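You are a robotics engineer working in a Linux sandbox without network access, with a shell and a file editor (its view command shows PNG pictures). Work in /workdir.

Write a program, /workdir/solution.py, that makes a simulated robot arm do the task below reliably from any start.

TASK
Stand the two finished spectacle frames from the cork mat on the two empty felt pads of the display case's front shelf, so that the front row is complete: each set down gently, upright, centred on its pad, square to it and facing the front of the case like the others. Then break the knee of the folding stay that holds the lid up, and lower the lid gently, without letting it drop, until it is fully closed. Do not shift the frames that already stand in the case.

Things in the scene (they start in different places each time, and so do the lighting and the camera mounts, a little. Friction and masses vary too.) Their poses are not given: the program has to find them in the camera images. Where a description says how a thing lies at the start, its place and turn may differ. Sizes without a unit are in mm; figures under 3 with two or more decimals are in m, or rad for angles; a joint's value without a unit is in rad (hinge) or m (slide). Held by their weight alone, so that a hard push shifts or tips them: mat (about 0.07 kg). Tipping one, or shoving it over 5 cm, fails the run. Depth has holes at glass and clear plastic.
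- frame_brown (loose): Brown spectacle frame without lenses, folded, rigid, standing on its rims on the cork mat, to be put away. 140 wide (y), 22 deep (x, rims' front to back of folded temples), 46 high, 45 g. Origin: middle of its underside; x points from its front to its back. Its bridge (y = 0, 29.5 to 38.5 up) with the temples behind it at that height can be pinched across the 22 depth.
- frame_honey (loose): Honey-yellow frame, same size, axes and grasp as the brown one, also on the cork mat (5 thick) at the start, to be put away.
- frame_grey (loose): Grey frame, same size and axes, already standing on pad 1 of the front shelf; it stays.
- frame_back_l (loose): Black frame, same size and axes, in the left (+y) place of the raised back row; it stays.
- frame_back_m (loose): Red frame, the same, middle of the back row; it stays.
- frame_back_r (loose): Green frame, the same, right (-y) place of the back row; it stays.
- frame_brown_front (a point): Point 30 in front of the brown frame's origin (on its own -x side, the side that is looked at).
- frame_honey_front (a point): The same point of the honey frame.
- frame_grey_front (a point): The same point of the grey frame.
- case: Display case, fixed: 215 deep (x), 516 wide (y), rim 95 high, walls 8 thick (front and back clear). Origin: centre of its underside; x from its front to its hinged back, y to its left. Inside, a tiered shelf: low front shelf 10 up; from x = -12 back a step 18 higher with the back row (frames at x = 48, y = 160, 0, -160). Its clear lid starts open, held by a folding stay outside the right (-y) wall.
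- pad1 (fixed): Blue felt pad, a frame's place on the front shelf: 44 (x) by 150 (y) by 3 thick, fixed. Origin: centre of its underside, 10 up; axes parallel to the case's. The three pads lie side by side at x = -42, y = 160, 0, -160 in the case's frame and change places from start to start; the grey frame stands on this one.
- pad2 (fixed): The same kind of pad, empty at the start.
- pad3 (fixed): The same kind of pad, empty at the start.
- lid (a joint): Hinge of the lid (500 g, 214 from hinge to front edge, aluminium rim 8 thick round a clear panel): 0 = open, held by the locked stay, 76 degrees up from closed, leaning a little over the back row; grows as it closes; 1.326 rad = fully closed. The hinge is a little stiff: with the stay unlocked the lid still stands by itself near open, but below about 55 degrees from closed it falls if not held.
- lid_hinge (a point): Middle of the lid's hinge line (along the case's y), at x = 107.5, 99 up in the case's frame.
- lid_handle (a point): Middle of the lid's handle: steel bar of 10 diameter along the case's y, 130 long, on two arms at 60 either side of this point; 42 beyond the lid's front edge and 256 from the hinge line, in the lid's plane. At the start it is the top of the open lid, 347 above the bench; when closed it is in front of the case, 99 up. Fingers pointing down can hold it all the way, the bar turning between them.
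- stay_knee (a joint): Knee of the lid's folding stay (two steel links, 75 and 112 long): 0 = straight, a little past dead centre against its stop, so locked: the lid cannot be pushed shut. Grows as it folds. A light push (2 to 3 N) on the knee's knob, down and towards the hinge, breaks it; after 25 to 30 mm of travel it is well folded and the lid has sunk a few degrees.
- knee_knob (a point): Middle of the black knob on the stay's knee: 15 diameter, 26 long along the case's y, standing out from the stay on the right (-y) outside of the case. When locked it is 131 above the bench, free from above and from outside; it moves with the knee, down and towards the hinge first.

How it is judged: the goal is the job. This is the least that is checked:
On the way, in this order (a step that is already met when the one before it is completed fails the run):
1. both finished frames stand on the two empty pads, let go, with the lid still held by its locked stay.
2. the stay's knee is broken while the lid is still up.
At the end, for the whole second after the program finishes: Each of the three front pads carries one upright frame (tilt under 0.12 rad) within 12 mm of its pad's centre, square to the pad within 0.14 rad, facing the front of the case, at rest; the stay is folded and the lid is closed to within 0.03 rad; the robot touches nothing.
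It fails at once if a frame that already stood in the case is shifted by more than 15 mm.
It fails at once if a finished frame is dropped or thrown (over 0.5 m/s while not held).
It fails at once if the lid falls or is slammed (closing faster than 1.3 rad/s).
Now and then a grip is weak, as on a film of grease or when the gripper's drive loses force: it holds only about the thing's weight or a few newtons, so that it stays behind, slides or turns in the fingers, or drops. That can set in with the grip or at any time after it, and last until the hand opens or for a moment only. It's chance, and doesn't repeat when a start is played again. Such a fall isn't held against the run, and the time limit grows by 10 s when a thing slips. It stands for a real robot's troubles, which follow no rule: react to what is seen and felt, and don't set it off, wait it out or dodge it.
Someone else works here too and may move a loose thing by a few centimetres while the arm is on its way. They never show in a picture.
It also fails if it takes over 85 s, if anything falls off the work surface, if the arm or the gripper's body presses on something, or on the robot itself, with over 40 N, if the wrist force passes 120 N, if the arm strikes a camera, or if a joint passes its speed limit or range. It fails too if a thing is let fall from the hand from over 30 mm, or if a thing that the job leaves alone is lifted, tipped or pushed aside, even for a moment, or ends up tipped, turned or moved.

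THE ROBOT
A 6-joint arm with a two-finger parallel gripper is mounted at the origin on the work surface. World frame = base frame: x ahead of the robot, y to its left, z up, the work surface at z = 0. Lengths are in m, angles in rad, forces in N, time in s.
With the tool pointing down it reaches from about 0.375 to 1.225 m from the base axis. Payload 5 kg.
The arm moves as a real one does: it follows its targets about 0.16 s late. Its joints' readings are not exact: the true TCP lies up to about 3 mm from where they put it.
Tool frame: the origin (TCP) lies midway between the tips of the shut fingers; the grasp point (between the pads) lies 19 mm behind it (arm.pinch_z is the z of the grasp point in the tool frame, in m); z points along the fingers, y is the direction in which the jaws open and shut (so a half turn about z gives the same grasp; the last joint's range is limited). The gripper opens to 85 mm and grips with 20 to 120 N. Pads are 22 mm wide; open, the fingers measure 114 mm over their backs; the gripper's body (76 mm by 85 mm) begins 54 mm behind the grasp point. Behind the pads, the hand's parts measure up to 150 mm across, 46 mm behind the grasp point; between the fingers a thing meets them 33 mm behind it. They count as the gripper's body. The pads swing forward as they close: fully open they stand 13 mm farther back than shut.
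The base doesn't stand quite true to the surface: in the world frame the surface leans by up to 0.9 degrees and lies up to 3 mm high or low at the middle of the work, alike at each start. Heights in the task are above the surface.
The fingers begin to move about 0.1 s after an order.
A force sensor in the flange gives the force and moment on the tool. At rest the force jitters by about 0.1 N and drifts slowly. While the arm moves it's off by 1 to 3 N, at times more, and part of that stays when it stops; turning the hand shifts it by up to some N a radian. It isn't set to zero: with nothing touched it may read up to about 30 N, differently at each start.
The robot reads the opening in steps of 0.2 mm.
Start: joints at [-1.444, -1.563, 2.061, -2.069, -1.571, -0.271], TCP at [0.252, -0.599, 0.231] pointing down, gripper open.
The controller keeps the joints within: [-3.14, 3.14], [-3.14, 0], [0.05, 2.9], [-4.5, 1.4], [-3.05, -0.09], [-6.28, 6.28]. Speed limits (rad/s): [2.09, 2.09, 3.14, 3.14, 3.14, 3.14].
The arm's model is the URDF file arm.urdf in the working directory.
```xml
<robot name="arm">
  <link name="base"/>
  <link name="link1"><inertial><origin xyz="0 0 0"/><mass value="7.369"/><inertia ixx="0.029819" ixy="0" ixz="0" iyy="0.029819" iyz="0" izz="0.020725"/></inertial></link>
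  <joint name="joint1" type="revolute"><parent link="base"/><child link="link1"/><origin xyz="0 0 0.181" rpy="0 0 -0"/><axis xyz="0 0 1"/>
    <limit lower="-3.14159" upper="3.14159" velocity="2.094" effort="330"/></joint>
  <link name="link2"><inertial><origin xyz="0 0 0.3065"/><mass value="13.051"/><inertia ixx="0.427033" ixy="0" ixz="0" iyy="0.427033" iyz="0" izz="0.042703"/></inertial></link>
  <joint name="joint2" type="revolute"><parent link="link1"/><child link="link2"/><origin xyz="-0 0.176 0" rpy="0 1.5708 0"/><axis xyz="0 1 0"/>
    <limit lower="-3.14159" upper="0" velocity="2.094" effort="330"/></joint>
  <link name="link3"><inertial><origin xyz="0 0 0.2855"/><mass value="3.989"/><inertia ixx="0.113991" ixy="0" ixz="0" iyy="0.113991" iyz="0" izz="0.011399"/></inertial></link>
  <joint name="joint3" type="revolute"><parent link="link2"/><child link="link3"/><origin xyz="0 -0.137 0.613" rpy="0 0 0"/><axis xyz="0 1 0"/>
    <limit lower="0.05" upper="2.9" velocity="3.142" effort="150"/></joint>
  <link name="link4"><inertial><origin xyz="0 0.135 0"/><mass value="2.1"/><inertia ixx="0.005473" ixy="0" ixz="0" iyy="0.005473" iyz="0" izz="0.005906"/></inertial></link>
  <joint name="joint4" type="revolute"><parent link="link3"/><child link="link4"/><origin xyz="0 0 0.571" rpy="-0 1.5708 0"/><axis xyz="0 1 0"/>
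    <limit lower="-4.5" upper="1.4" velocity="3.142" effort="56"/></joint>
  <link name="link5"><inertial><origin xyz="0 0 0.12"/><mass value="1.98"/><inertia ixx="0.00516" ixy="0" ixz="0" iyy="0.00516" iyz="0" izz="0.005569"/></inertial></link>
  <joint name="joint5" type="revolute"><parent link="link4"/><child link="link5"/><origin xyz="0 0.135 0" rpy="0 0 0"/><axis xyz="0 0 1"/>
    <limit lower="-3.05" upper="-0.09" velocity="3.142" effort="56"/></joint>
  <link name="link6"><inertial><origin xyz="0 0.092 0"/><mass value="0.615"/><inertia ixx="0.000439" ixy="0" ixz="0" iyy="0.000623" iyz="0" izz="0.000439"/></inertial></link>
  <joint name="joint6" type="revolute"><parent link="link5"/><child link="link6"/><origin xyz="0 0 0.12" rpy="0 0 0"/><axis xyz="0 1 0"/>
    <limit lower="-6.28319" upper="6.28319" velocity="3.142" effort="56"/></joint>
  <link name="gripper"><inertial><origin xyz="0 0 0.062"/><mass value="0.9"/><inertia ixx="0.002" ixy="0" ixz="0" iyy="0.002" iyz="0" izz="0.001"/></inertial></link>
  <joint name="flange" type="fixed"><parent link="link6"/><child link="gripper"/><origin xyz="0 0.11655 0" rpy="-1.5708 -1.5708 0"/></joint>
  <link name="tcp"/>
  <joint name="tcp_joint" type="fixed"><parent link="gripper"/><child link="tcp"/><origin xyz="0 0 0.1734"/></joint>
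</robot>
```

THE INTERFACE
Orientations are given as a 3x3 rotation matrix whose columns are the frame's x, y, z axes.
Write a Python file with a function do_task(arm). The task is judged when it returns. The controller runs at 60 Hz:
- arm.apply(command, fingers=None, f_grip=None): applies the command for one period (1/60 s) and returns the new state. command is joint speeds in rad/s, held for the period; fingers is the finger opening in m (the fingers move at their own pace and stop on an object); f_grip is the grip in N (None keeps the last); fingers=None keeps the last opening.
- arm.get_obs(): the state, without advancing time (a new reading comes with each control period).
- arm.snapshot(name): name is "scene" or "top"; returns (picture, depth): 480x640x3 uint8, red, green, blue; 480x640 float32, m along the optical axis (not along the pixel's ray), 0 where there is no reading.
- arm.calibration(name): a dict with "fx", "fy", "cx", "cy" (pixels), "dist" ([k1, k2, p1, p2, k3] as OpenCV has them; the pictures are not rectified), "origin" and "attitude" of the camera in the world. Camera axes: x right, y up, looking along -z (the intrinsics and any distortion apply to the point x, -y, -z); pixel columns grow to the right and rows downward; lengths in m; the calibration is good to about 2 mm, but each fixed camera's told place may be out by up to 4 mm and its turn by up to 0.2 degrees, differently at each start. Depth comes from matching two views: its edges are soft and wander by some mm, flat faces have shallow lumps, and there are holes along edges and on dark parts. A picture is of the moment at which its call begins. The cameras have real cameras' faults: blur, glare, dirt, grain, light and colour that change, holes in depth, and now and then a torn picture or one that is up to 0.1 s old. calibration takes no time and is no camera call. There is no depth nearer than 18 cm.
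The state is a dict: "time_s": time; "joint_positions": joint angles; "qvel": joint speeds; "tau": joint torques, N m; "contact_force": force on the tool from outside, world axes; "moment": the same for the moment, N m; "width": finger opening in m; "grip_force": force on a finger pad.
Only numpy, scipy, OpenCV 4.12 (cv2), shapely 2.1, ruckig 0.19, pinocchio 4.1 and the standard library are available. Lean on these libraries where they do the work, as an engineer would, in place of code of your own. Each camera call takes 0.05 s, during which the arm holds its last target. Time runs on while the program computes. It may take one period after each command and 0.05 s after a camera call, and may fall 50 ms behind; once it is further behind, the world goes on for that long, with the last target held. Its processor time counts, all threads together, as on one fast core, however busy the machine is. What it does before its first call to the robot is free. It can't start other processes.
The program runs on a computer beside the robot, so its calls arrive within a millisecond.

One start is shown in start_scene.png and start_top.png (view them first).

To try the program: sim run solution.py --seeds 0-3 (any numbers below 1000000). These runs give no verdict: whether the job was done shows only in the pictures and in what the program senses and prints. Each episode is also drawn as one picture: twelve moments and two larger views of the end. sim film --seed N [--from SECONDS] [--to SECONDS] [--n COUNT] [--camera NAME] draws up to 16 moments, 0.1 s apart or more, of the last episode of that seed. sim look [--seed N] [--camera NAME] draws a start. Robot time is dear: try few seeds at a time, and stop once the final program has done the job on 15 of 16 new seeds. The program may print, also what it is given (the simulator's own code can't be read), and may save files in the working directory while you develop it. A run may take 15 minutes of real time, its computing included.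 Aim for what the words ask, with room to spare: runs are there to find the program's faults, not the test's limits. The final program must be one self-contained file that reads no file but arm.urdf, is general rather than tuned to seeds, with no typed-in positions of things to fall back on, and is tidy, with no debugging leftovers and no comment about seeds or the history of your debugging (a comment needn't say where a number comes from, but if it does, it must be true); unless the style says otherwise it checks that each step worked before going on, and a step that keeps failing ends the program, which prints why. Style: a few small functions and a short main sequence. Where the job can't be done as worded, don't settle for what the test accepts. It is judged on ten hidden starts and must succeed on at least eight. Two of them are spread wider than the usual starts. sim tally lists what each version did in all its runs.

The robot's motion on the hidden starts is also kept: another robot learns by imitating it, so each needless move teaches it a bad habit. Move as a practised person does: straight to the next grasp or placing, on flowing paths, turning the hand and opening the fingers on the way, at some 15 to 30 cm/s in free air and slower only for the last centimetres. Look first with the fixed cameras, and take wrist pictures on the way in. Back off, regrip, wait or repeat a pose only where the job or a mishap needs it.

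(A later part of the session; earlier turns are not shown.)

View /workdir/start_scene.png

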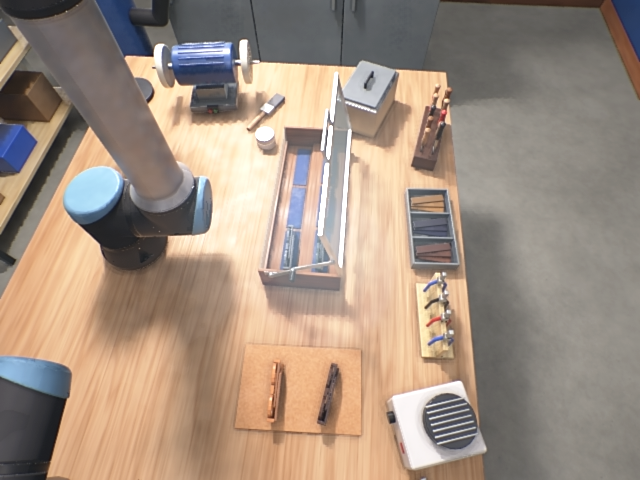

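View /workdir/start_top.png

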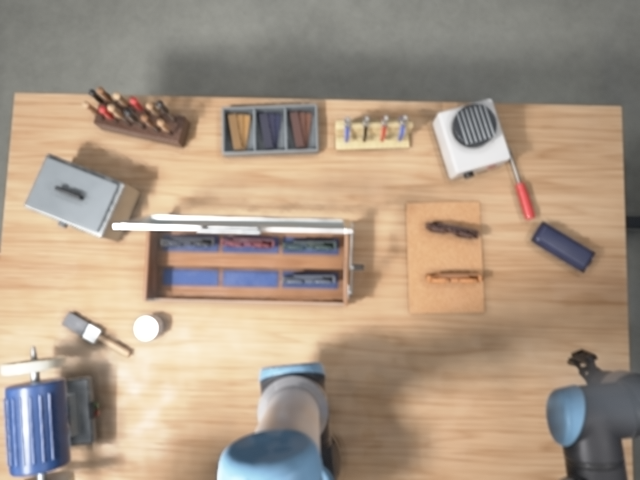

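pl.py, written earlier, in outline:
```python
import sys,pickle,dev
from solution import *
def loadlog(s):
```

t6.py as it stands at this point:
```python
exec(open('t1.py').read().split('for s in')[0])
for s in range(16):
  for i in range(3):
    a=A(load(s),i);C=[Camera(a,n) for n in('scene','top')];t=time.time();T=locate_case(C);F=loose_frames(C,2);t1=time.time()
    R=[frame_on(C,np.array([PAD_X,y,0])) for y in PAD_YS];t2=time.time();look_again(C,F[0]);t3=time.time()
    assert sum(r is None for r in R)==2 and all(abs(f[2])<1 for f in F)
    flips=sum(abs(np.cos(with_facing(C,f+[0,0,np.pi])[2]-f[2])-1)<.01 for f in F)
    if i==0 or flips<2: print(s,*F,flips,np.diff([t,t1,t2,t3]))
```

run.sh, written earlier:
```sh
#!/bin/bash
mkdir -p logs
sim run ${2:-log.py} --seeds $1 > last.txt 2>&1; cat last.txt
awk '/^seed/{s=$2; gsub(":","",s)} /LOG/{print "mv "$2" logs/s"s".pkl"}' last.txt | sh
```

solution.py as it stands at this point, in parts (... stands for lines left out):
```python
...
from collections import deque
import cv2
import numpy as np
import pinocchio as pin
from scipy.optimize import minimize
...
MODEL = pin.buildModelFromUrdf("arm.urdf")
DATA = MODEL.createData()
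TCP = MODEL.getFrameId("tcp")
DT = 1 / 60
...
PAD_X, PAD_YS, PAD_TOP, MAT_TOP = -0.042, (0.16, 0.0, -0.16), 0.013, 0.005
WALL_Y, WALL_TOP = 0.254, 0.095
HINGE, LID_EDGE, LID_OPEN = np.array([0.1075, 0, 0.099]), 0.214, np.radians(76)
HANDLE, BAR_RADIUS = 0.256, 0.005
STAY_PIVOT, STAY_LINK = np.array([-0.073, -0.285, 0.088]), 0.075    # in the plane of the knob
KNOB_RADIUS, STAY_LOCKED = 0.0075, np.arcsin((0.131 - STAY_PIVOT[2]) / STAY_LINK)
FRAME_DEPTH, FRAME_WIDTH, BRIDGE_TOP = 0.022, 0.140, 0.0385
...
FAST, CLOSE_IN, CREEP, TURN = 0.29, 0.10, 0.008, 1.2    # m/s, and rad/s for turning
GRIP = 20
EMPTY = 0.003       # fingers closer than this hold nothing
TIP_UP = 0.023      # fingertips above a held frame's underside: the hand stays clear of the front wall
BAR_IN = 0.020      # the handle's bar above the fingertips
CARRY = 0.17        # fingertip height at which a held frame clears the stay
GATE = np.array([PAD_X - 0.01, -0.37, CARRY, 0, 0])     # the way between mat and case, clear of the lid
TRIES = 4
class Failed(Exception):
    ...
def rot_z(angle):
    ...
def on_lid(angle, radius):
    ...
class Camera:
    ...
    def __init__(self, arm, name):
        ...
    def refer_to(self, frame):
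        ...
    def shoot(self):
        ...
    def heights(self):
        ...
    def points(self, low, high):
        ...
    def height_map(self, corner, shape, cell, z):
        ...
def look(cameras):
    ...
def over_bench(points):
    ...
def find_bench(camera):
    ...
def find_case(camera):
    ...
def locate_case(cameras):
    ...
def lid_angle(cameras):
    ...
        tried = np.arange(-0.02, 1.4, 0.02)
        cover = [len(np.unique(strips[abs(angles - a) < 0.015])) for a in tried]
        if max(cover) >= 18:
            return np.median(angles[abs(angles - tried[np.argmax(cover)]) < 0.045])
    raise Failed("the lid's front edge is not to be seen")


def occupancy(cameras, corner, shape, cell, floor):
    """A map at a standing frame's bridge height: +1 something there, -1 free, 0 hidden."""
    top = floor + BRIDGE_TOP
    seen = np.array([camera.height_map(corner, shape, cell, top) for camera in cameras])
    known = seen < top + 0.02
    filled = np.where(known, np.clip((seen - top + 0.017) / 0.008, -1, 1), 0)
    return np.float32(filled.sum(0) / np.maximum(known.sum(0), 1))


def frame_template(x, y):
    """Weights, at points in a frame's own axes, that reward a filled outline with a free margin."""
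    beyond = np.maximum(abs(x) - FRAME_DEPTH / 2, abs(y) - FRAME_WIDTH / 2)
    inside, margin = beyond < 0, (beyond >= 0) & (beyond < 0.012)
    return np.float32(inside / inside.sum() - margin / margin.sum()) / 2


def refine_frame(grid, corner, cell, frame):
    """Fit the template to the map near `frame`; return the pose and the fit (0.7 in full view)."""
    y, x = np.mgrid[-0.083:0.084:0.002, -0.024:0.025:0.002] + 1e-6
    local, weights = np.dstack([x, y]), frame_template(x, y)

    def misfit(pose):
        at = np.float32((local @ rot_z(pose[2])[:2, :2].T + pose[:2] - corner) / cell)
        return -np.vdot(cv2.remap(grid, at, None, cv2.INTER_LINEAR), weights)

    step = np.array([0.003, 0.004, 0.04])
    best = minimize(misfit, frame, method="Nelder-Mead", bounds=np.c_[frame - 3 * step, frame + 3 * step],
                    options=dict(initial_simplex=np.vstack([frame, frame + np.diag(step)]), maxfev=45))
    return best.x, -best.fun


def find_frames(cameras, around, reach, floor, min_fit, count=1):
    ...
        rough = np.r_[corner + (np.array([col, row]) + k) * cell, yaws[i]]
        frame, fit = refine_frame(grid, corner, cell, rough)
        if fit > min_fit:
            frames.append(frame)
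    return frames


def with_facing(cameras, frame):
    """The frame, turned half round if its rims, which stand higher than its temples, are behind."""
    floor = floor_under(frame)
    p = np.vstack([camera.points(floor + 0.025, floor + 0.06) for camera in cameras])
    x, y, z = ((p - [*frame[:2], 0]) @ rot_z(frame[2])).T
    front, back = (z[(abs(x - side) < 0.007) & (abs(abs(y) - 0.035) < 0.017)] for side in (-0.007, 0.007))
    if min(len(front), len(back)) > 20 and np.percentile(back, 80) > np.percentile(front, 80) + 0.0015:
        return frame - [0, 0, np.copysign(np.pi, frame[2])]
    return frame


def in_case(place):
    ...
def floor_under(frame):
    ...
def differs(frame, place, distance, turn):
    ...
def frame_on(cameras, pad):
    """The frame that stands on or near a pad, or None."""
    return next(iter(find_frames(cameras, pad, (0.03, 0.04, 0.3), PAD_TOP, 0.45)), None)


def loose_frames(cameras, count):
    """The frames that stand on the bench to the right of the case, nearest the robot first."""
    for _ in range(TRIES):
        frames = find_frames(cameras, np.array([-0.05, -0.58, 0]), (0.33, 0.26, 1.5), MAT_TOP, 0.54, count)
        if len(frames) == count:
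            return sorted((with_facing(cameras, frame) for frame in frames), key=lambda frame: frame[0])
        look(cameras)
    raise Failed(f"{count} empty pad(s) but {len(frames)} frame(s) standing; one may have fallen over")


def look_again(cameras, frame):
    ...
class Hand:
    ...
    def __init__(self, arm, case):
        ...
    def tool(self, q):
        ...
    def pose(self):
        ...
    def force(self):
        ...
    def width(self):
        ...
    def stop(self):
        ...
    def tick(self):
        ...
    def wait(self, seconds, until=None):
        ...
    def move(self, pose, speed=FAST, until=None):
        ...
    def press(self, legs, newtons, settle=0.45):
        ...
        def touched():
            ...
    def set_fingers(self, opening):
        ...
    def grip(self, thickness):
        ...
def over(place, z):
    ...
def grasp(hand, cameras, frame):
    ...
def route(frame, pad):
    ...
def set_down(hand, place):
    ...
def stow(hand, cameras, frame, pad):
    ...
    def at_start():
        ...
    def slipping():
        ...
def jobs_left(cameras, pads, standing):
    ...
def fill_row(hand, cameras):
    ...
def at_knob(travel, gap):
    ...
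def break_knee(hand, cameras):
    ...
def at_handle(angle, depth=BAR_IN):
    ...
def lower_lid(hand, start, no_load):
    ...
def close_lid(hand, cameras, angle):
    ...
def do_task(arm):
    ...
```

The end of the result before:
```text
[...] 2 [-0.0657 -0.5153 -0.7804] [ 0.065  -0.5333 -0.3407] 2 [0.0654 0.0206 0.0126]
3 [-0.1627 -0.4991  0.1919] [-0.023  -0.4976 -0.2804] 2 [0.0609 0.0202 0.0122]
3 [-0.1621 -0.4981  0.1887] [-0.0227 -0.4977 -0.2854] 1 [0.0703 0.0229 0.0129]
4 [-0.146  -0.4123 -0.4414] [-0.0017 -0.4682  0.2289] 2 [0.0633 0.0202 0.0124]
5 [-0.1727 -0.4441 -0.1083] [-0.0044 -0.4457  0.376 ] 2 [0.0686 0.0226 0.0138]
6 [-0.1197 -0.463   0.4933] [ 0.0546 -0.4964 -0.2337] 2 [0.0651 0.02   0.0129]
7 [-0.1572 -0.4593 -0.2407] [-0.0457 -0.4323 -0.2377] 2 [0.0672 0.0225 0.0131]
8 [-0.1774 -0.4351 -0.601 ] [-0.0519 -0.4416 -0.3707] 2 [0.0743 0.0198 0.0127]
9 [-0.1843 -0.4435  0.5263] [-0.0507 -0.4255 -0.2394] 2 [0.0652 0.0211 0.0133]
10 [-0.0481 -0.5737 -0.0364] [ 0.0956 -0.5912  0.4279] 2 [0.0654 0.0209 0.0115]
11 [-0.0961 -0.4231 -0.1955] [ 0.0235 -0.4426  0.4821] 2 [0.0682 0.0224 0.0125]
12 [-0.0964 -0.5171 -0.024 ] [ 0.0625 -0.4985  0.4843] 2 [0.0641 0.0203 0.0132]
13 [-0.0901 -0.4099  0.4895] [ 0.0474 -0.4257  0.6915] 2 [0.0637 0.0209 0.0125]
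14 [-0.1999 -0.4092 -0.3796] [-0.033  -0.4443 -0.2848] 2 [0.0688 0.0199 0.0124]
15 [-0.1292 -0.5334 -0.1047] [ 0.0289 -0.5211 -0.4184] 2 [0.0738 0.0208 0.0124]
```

```bash
cd /workdir; ./run.sh 9-16 | sed 's/np.float64//g; s/array//g' | grep -v -E "printed|LOG|drawn" | sed 's/(forces.*limit)//'
```

```text
seed 9: ran (27.32 s, 0.13 s of it while the program computed)
  peaks : {'wrist_N': 21.59, 'joint_speed': 0.49}
    0.00 loose_frames [-0.1841 -0.4449  0.5422] [-0.0513 -0.426  -0.2268]
    1.77 look_again [ 0.0041 -0.0015 -0.1026] 0.48
    2.68 look_again [ 0.0009 -0.002  -0.0151] 0.35
    10.17 look_again [ 0.0028 -0.0029 -0.0337] 0.5
    11.08 look_again [ 0.0013 -0.0021 -0.0101] 0.4
    16.50 frame_on [0.0036 0.002  0.0079] 0.72
    16.50 frame_on [ 0.002   0.0012 -0.0315] 0.7
    17.98 lid_angle 72.8
    24.63 lower_lid [-0.1502 -0.      0.0732] 0.009145
    25.83 lid_angle 0.5
    25.83 done: the front row is complete and the lid is closed
seed 10: ran (29.57 s, 0.13 s of it while the program computed)
  peaks : {'wrist_N': 27.49, 'joint_speed': 0.52}
    0.00 loose_frames [-0.0478 -0.5743 -0.0448] [ 0.0948 -0.5906  0.4259]
    1.57 look_again [ 0.0011  0.0011 -0.0276] 0.58
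    2.49 look_again [ 0.0013  0.0007 -0.0217] 0.44
    11.84 look_again [ 0.0029  0.0003 -0.0454] 0.27
    12.76 look_again [ 0.006   0.0002 -0.1018] 0.23
    18.77 frame_on [ 0.0036 -0.002   0.0173] 0.68
    18.77 frame_on [0.004  0.0009 0.0016] 0.72
    20.26 lid_angle 72.7
    26.91 lower_lid [-0.1499 -0.0004  0.073 ] 0.009145
    28.11 lid_angle 0.7
    28.11 done: the front row is complete and the lid is closed
seed 11: ran (28.6 s)
  peaks : {'wrist_N': 23.89, 'joint_speed': 0.45}
    0.00 loose_frames [-0.0965 -0.4235 -0.2005] [ 0.0234 -0.4434  0.476 ]
    1.72 look_again [-0.0005  0.0004 -0.0046] 0.56
    2.63 look_again [-0.0001  0.0008 -0.0014] 0.46
    10.90 look_again [ 0.0011  0.0034 -0.0443] 0.41
    11.82 look_again [ 0.004   0.0031 -0.1019] 0.34
    18.07 frame_on [-0.001  -0.0047  0.0006] 0.69
    18.07 frame_on [-0.0012 -0.0022  0.0158] 0.72
    19.55 lid_angle 73.1
    26.00 lower_lid [-0.1481  0.001   0.0734] 0.009145
    27.20 lid_angle 0.5
    27.20 done: the front row is complete and the lid is closed
    WEAK 14.33 14.43 7
seed 12: stopped at 36.70 s: the program stopped with an error, or used up its computing time (36.7 s, 0.05 s of it while the program computed)
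  peaks : {'wrist_N': 24.8, 'joint_speed': 0.46}
    Traceback (most recent call last):
      File "/workdir/log.py", line 43, in do_task
    OSError: [Errno 27] File too large
    0.00 loose_frames [-0.0971 -0.5193 -0.04  ] [ 0.0621 -0.4994  0.4777]
    1.78 look_again [-0.0006  0.0021  0.0074] 0.56
    2.70 look_again [-0.0004  0.001  -0.0062] 0.4
    11.55 look_again [ 0.0026  0.003  -0.071 ] 0.42
    12.47 look_again [ 0.0081  0.0041 -0.1843] 0.33
    13.37 the frame has moved
    13.68 look_again [-0.0061 -0.0052  0.1572] 0.37
    13.68 the frame has moved
    14.07 look_again [-0.0001 -0.0005 -0.0019] 0.39
    14.98 look_again [ 0.0074  0.003  -0.1755] 0.32
    15.88 the frame has moved
    16.18 look_again [-0.0057 -0.0027  0.1493] 0.36
    17.10 look_again [-0.0132 -0.0056  0.3225] 0.34
    18.00 the frame has moved
    18.43 look_again [ 0.0098  0.0056 -0.2638] 0.39
    18.43 the frame has moved
    18.92 look_again [ 0.0012  0.0005 -0.0194] 0.38
    19.83 look_again [ 0.0049  0.0004 -0.1008] 0.33
    27.48 frame_on [ 0.0035 -0.0009  0.0266] 0.64
    27.48 frame_on [0.0057 0.0014 0.0214] 0.71
    28.97 lid_angle 71.8
    35.40 lower_lid [-0.1494 -0.0003  0.0743] 0.0093
    36.60 lid_angle 0.5
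    36.60 done: the front row is complete and the lid is closed
seed 13: ran (28.77 s, 0.06 s of it while the program computed)
  peaks : {'wrist_N': 23.48, 'joint_speed': 0.54}
    0.00 loose_frames [-0.0896 -0.4095  0.4788] [ 0.0474 -0.4247  0.6989]
    2.01 look_again [ 0.0025 -0.0013 -0.0308] 0.57
    2.92 look_again [ 0.0034  0.0003 -0.0697] 0.43
    11.64 look_again [ 0.001  -0.001  -0.0441] 0.49
    12.56 look_again [ 0.0016 -0.001  -0.0607] 0.28
    18.26 frame_on [ 0.003  -0.0011  0.0001] 0.67
    18.26 frame_on [0.004 0.002 0.009] 0.7
    19.74 lid_angle 72.8
    26.18 lower_lid [-0.1491  0.      0.074 ] 0.009145
    27.38 lid_angle 0.3
    27.38 done: the front row is complete and the lid is closed
seed 14: ran (27.67 s, 0.12 s of it while the program computed)
  peaks : {'wrist_N': 23.72, 'joint_speed': 0.4}
    0.00 loose_frames [-0.2006 -0.4105 -0.3762] [-0.0324 -0.4446 -0.2934]
    1.41 look_again [0.0002 0.0003 0.0109] 0.61
    2.33 look_again [ 0.0004  0.0007 -0.001 ] 0.48
    10.86 look_again [-0.0009  0.0002  0.0139] 0.44
    11.78 look_again [-0.0007  0.0007  0.0289] 0.36
    17.12 frame_on [-0.0006 -0.0028 -0.0118] 0.7
    17.12 frame_on [0.0013 0.002  0.0198] 0.69
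    18.61 lid_angle 73.4
    25.01 lower_lid [-0.1483  0.0008  0.0741] 0.009145
    26.21 lid_angle 0.8
    26.21 done: the front row is complete and the lid is closed
seed 15: ran (27.44 s, 0.14 s of it while the program computed)
  peaks : {'wrist_N': 22.79, 'joint_speed': 0.41}
    0.00 loose_frames [-0.1293 -0.5334 -0.098 ] [ 0.0287 -0.5206 -0.4101]
    1.49 look_again [ 0.0002 -0.001  -0.0279] 0.58
    2.41 look_again [ 0.     -0.0011 -0.0149] 0.44
    10.24 look_again [-0.0002 -0.0008 -0.0077] 0.45
    11.16 look_again [-0.0002 -0.0017 -0.0059] 0.39
    16.82 frame_on [ 0.0019 -0.003   0.0028] 0.74
    16.82 frame_on [ 0.002  -0.002  -0.0002] 0.67
    18.31 lid_angle 73.1
    24.76 lower_lid [-0.1489 -0.0001  0.074 ] 0.009145
    25.96 lid_angle 0.7
    25.96 done: the front row is complete and the lid is closed
seed 16: ran (29.11 s, 0.06 s of it while the program computed)
  peaks : {'wrist_N': 21.42, 'joint_speed': 0.42}
    0.00 loose_frames [-0.2134 -0.5813  0.2364] [-0.0636 -0.6365 -0.1694]
    1.41 look_again [ 0.0005 -0.0005 -0.0011] 0.58
    2.33 look_again [ 0.0015 -0.0013 -0.0114] 0.39
    11.64 look_again [0.0005 0.0013 0.0103] 0.38
    12.56 look_again [-0.0004  0.0013  0.0019] 0.28
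    18.41 frame_on [ 0.0035 -0.0029  0.0303] 0.7
    18.41 frame_on [0.0001 0.0004 0.0201] 0.73
    19.89 lid_angle 72.2
    26.51 lower_lid [-0.1497  0.      0.073 ] 0.0093
    27.71 lid_angle 0.6
    27.71 done: the front row is complete and the lid is closed
8 run
mv: missing destination file operand after 'logs/s12.pkl'
Try 'mv --help' for more information.
```

```bash
cd /workdir; rm -f logs/t*.pkl; cat > t7.py <<'E'
from pl import *
import solution as S
np.set_printoptions(precision=4,suppress=True,linewidth=200)
class A:
    def __init__(s,L): s.L=L;s.i=0
    def calibration(s,n): return s.L['cal'][n]
    def snapshot(s,n):
        r=s.L['S'][s.i];assert r[1]==n;s.i+=1;return r[2]
if __name__=='__main__':
  rows=[]
  for s in (9,10,11,13,16):
    L,R=loadlog(s);a=A(L);C=[Camera(a,n) for n in('scene','top')];locate_case(C);F=loose_frames(C,2);row=[]
    for f in (F[0],F[1],F[1]):
        if len(row)==2: a.i=6
        look(C);corner=f[:2]-.099
        for c in C:
            g=occupancy([c],corner,(133,133),.0015,MAT_TOP);im=cv2.resize(cv2.cvtColor(np.uint8(g*127+128),8),None,fx=2.3,fy=2.3,interpolation=0)
            p=(np.array([[-1,-1],[1,-1],[1,1],[-1,1]])*[.011,.07]@rot_z(f[2])[:2,:2].T+.099)/.0015*2.3
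            cv2.polylines(im,[np.int32(p+1)],True,(0,0,255));row.append(im)
    rows.append(np.hstack(row))
  cv2.imwrite('z.png',np.vstack(rows))
E
python t7.py; sim film --seed 14 --from 17.6 --to 22 --n 12 --camera top
```

View /workdir/z.png

```text
picture: /workdir/pics/part_0_14.png
```

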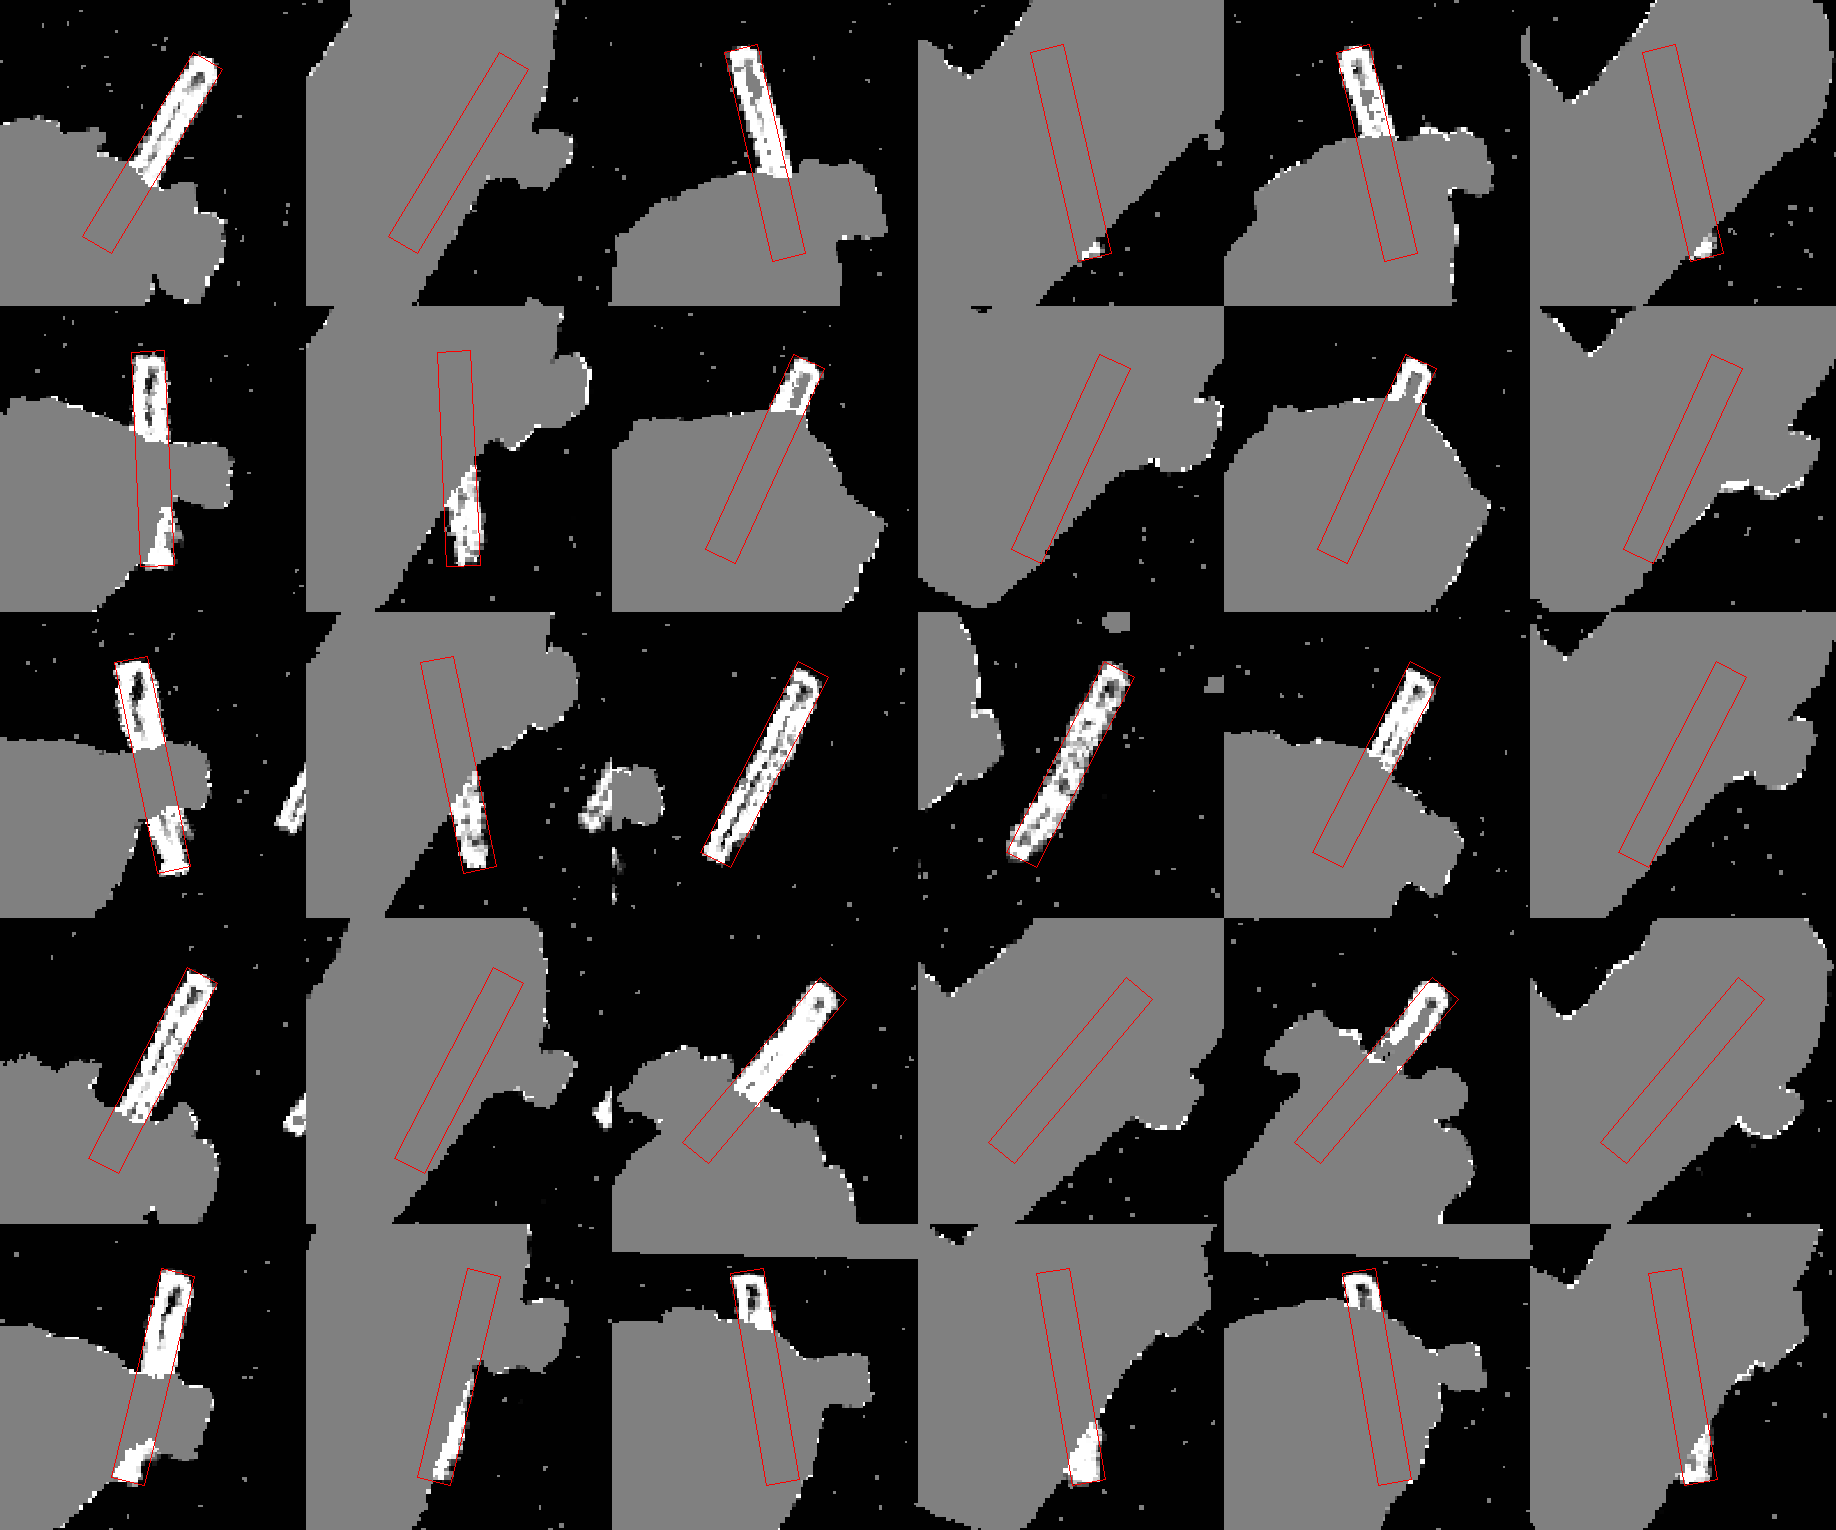

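```bash
cd /workdir; python - <<'E'
s=open('solution.py').read()
a=s.index('def refine_frame');b=s.index('def with_facing')
s=s[:a]+'''class FrameMap:
    """What the last pictures show round a pose, at a standing frame's bridge height."""
    CELL, BORDER = 0.003, 28

    def __init__(self, cameras, around, reach):
        self.around, self.reach = around, reach
        half = np.ceil(np.array(reach[:2]) / self.CELL).astype(int) + self.BORDER
        self.corner = around[:2] - half * self.CELL
        top = floor_under(around) + BRIDGE_TOP
        seen = np.array([c.height_map(self.corner, tuple(2 * half + 1), self.CELL, top) for c in cameras])
        known = seen < top + 0.02
        filled = np.where(known, np.clip((seen - top + 0.017) / 0.008, -1, 1), 0)   # 0 where hidden
        self.grid = cv2.GaussianBlur(np.float32(filled.sum(0) / np.maximum(known.sum(0), 1)), None, 0.6)
        self.samples = np.dstack(np.mgrid[-0.023:0.024:0.002, -0.083:0.084:0.002]) + [0.001, 0] + 1e-6
        self.weights = frame_template(self.samples)

    def fit(self, frame):
        """How well a frame at this pose explains the map: about 0.7 in full view, less if partly hidden."""
        at = (self.samples @ rot_z(frame[2])[:2, :2].T + frame[:2] - self.corner) / self.CELL
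        return np.vdot(cv2.remap(self.grid, np.float32(at), None, cv2.INTER_LINEAR), self.weights)

    def refine(self, frame):
        step = np.array([0.003, 0.004, 0.04])
        return minimize(lambda pose: -self.fit(pose), frame, method="Nelder-Mead",
                        bounds=np.c_[frame - 3 * step, frame + 3 * step],
                        options=dict(initial_simplex=np.vstack([frame, frame + np.diag(step)]), maxfev=45)).x

    def best(self, count):
        """The `count` distinct poses within reach that fit best."""
        k, turn = self.BORDER, self.reach[2]
        yaws = self.around[2] + np.linspace(-turn, turn, 2 * round(turn / 0.15) + 1)
        offsets = np.dstack(np.mgrid[-k:k + 1, -k:k + 1][::-1]) * self.CELL
        scores = np.array([cv2.matchTemplate(self.grid, frame_template(offsets @ rot_z(a)[:2, :2]), cv2.TM_CCORR)
                           for a in yaws])
        frames = []
        for _ in range(count):
            i, row, col = np.unravel_index(scores.argmax(), scores.shape)
            scores[:, max(row - 20, 0):row + 21, max(col - 15, 0):col + 16] = -1
            frames.append(self.refine(np.r_[self.corner + (np.array([col, row]) + k) * self.CELL, yaws[i]]))
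        return frames


def find_frames(cameras, around, reach, min_fit, count=1):
    """Up to `count` standing frames within `reach` (x, y, yaw) of the pose `around`."""
    seen = FrameMap(cameras, around, reach)
    return [frame for frame in seen.best(count) if seen.fit(frame) > min_fit]


'''+s[b:]
a=s.index('def occupancy');b=s.index('def frame_template');s=s[:a]+s[b:]
s=s.replace("def frame_template(x, y):","def frame_template(points):").replace("np.maximum(abs(x) - FRAME_DEPTH / 2, abs(y) - FRAME_WIDTH / 2)","np.max(abs(points) - [FRAME_DEPTH / 2, FRAME_WIDTH / 2], axis=-1)")
s=s.replace("np.max(abs(points) - [FRAME_DEPTH / 2, FRAME_WIDTH / 2], axis=-1)","np.maximum(abs(points[..., 0]) - FRAME_DEPTH / 2, abs(points[..., 1]) - FRAME_WIDTH / 2)")
s=s.replace("np.dstack(np.mgrid[-0.023:0.024:0.002, -0.083:0.084:0.002]) + [0.001, 0] + 1e-6","np.dstack(np.mgrid[-0.022:0.023:0.002, -0.081:0.082:0.002])")
s=s.replace("np.mgrid[-0.022:0.023:0.002,","np.mgrid[-0.022:0.023:0.002,")
s=s.replace("(0.03, 0.04, 0.3), PAD_TOP, 0.45)","(0.03, 0.04, 0.3), 0.45)").replace("1.5), MAT_TOP, 0.54","1.5), 0.54")
open('solution.py','w').write(s)
E
cat > t8.py <<'E'
from t7 import *
rng=np.random.default_rng(0);G0=[];G1=[]
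for s in (9,10,11,13,14,15,16):
    L,R=loadlog(s);a=A(L);C=[Camera(a,n) for n in('scene','top')];locate_case(C);F=loose_frames(C,2)
    a.i=2;idx=[2,4,6,8] if s!=11 else [2,4,6,8]
    for k,i in enumerate(idx):
        f=F[k//2];a.i=i;look(C);m=FrameMap(C,f,(.055,.055,.6));b=m.best(1)[0];g=[];e=[]
        for j in range(24):
            an=j*np.pi/12;d=rng.uniform(.015,.045);old=f+[d*np.cos(an),d*np.sin(an),rng.uniform(-.2,.2)*(j%2)];m2=FrameMap(C,old,(.055,.055,.6));b2=m2.best(1)[0];g.append(m2.fit(b2)-m2.fit(old));e.append(np.r_[rot_z(-f[2])[:2,:2]@(b2-f)[:2],b2[2]-f[2]])
        print(s,k,'fit %.2f gain %.3f'%(m.fit(b),m.fit(b)-m.fit(f)),'moved gains',np.sort(g)[:3],'err',abs(np.array(e)).max(0))
for s in (13,14,15,16):
    L,R=loadlog(s);k=np.where((R[:,3]>.3)&(R[:,7]<.0105))[0][0];print(R[k-14:k+6:2][:,[4,7]].T)
E
python t8.py; python t6.py | head -5
```

View /workdir/pics/part_0_14.png

```text
9 0 fit 0.48 gain 0.031 moved gains [0.0575 0.1975 0.2638] err [0.0036 0.0041 0.1062]
9 1 fit 0.35 gain 0.008 moved gains [0.0181 0.1532 0.1785] err [0.0079 0.0036 0.2088]
9 2 fit 0.50 gain 0.049 moved gains [0.186  0.202  0.2574] err [0.0035 0.0024 0.0431]
9 3 fit 0.40 gain 0.013 moved gains [0.171  0.1711 0.1737] err [0.0025 0.0018 0.0271]
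10 0 fit 0.58 gain 0.017 moved gains [0.2314 0.2431 0.3205] err [0.0013 0.0016 0.0303]
10 1 fit 0.44 gain 0.010 moved gains [0.1934 0.2168 0.244 ] err [0.0014 0.0012 0.0244]
10 2 fit 0.28 gain 0.010 moved gains [0.0557 0.0803 0.1488] err [0.0031 0.0022 0.0465]
10 3 fit 0.23 gain 0.022 moved gains [0.0568 0.1087 0.1138] err [0.0058 0.0028 0.1071]
11 0 fit 0.72 gain 0.000 moved gains [0.2243 0.3333 0.4054] err [0.0003 0.0005 0.0042]
11 1 fit 0.56 gain 0.003 moved gains [0.2404 0.3008 0.3237] err [0.0007 0.0011 0.0116]
11 2 fit 0.65 gain 0.004 moved gains [0.1498 0.1882 0.3233] err [0.0007 0.0016 0.0116]
11 3 fit 0.41 gain 0.018 moved gains [0.0949 0.1859 0.2033] err [0.0027 0.0036 0.0424]
13 0 fit 0.57 gain 0.023 moved gains [0.0787 0.2102 0.2547] err [0.0019 0.0029 0.0329]
13 1 fit 0.43 gain 0.023 moved gains [0.0445 0.1378 0.1886] err [0.0038 0.0021 0.087 ]
13 2 fit 0.49 gain 0.012 moved gains [0.1241 0.2569 0.2594] err [0.0009 0.0027 0.0488]
13 3 fit 0.28 gain 0.018 moved gains [0.043  0.1271 0.1464] err [0.0121 0.0029 0.307 ]
14 0 fit 0.61 gain 0.002 moved gains [0.1865 0.3026 0.3232] err [0.0002 0.0007 0.0141]
14 1 fit 0.48 gain 0.001 moved gains [0.1595 0.2495 0.2726] err [0.0003 0.0012 0.0072]
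14 2 fit 0.44 gain 0.007 moved gains [0.217  0.2281 0.2282] err [0.0012 0.0012 0.0233]
14 3 fit 0.37 gain 0.011 moved gains [0.1658 0.1793 0.2277] err [0.0011 0.0011 0.0362]
15 0 fit 0.58 gain 0.015 moved gains [0.1386 0.2598 0.2764] err [0.0005 0.0012 0.0336]
15 1 fit 0.44 gain 0.005 moved gains [0.16   0.2226 0.2611] err [0.0003 0.0015 0.0172]
15 2 fit 0.45 gain 0.001 moved gains [0.206  0.2587 0.2704] err [0.0003 0.0015 0.0115]
15 3 fit 0.39 gain 0.006 moved gains [0.1747 0.224  0.2382] err [0.001  0.0024 0.0101]
16 0 fit 0.57 gain 0.002 moved gains [0.1008 0.2802 0.3035] err [0.0007 0.001  0.0075]
16 1 fit 0.39 gain 0.008 moved gains [0.1174 0.1279 0.2547] err [0.0018 0.0019 0.0302]
16 2 fit 0.38 gain 0.005 moved gains [0.1893 0.2348 0.2852] err [0.0004 0.0023 0.014 ]
16 3 fit 0.28 gain 0.004 moved gains [0.0948 0.1626 0.1766] err [0.0008 0.0016 0.0065]
[[ 0.815   0.8744  0.8471  0.8079  1.0316  0.8296  0.7273 -0.4894 -1.8248 -2.0344]
 [ 0.0442  0.0392  0.0343  0.0293  0.0242  0.0192  0.0143  0.0093  0.0091  0.0091]]
[[ 0.0988 -0.1902  0.1101 -0.0786  0.0463  0.1578 -6.6484 -2.5788 -2.7965 -2.952 ]
 [ 0.0442  0.0392  0.0343  0.0293  0.0242  0.0192  0.0143  0.0093  0.0091  0.0091]]
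[[ 0.9193  0.7259  0.7776  0.684   0.685   0.7175 -8.3443 -2.1723 -2.0861 -1.9865]
 [ 0.0442  0.0392  0.0343  0.0293  0.0242  0.0192  0.0143  0.0093  0.0091  0.0091]]
[[-1.1022 -1.313  -1.3431 -1.2219 -1.2202 -1.2497 -8.017  -3.8743 -4.3304 -4.3842]
 [ 0.0442  0.0392  0.0343  0.0293  0.0242  0.0192  0.0143  0.0093  0.0093  0.0093]]
Traceback (most recent call last):
  File "/workdir/t6.py", line 5, in <module>
    R=[frame_on(C,np.array([PAD_X,y,0])) for y in PAD_YS];t2=time.time();look_again(C,F[0]);t3=time.time()
                                                                         ~~~~~~~~~~^^^^^^^^
  File "/workdir/solution.py", line 264, in look_again
    for seen in find_frames(cameras, frame, reach, floor_under(frame), 0.22):
                ~~~~~~~~~~~^^^^^^^^^^^^^^^^^^^^^^^^^^^^^^^^^^^^^^^^^^^^^^^^^
  File "/workdir/solution.py", line 219, in find_frames
    return [frame for frame in seen.best(count) if seen.fit(frame) > min_fit]
                               ~~~~~~~~~^^^^^^^
  File "/workdir/solution.py", line 209, in best
    for _ in range(count):
             ~~~~~^^^^^^^
TypeError: 'float' object cannot be interpreted as an integer
```

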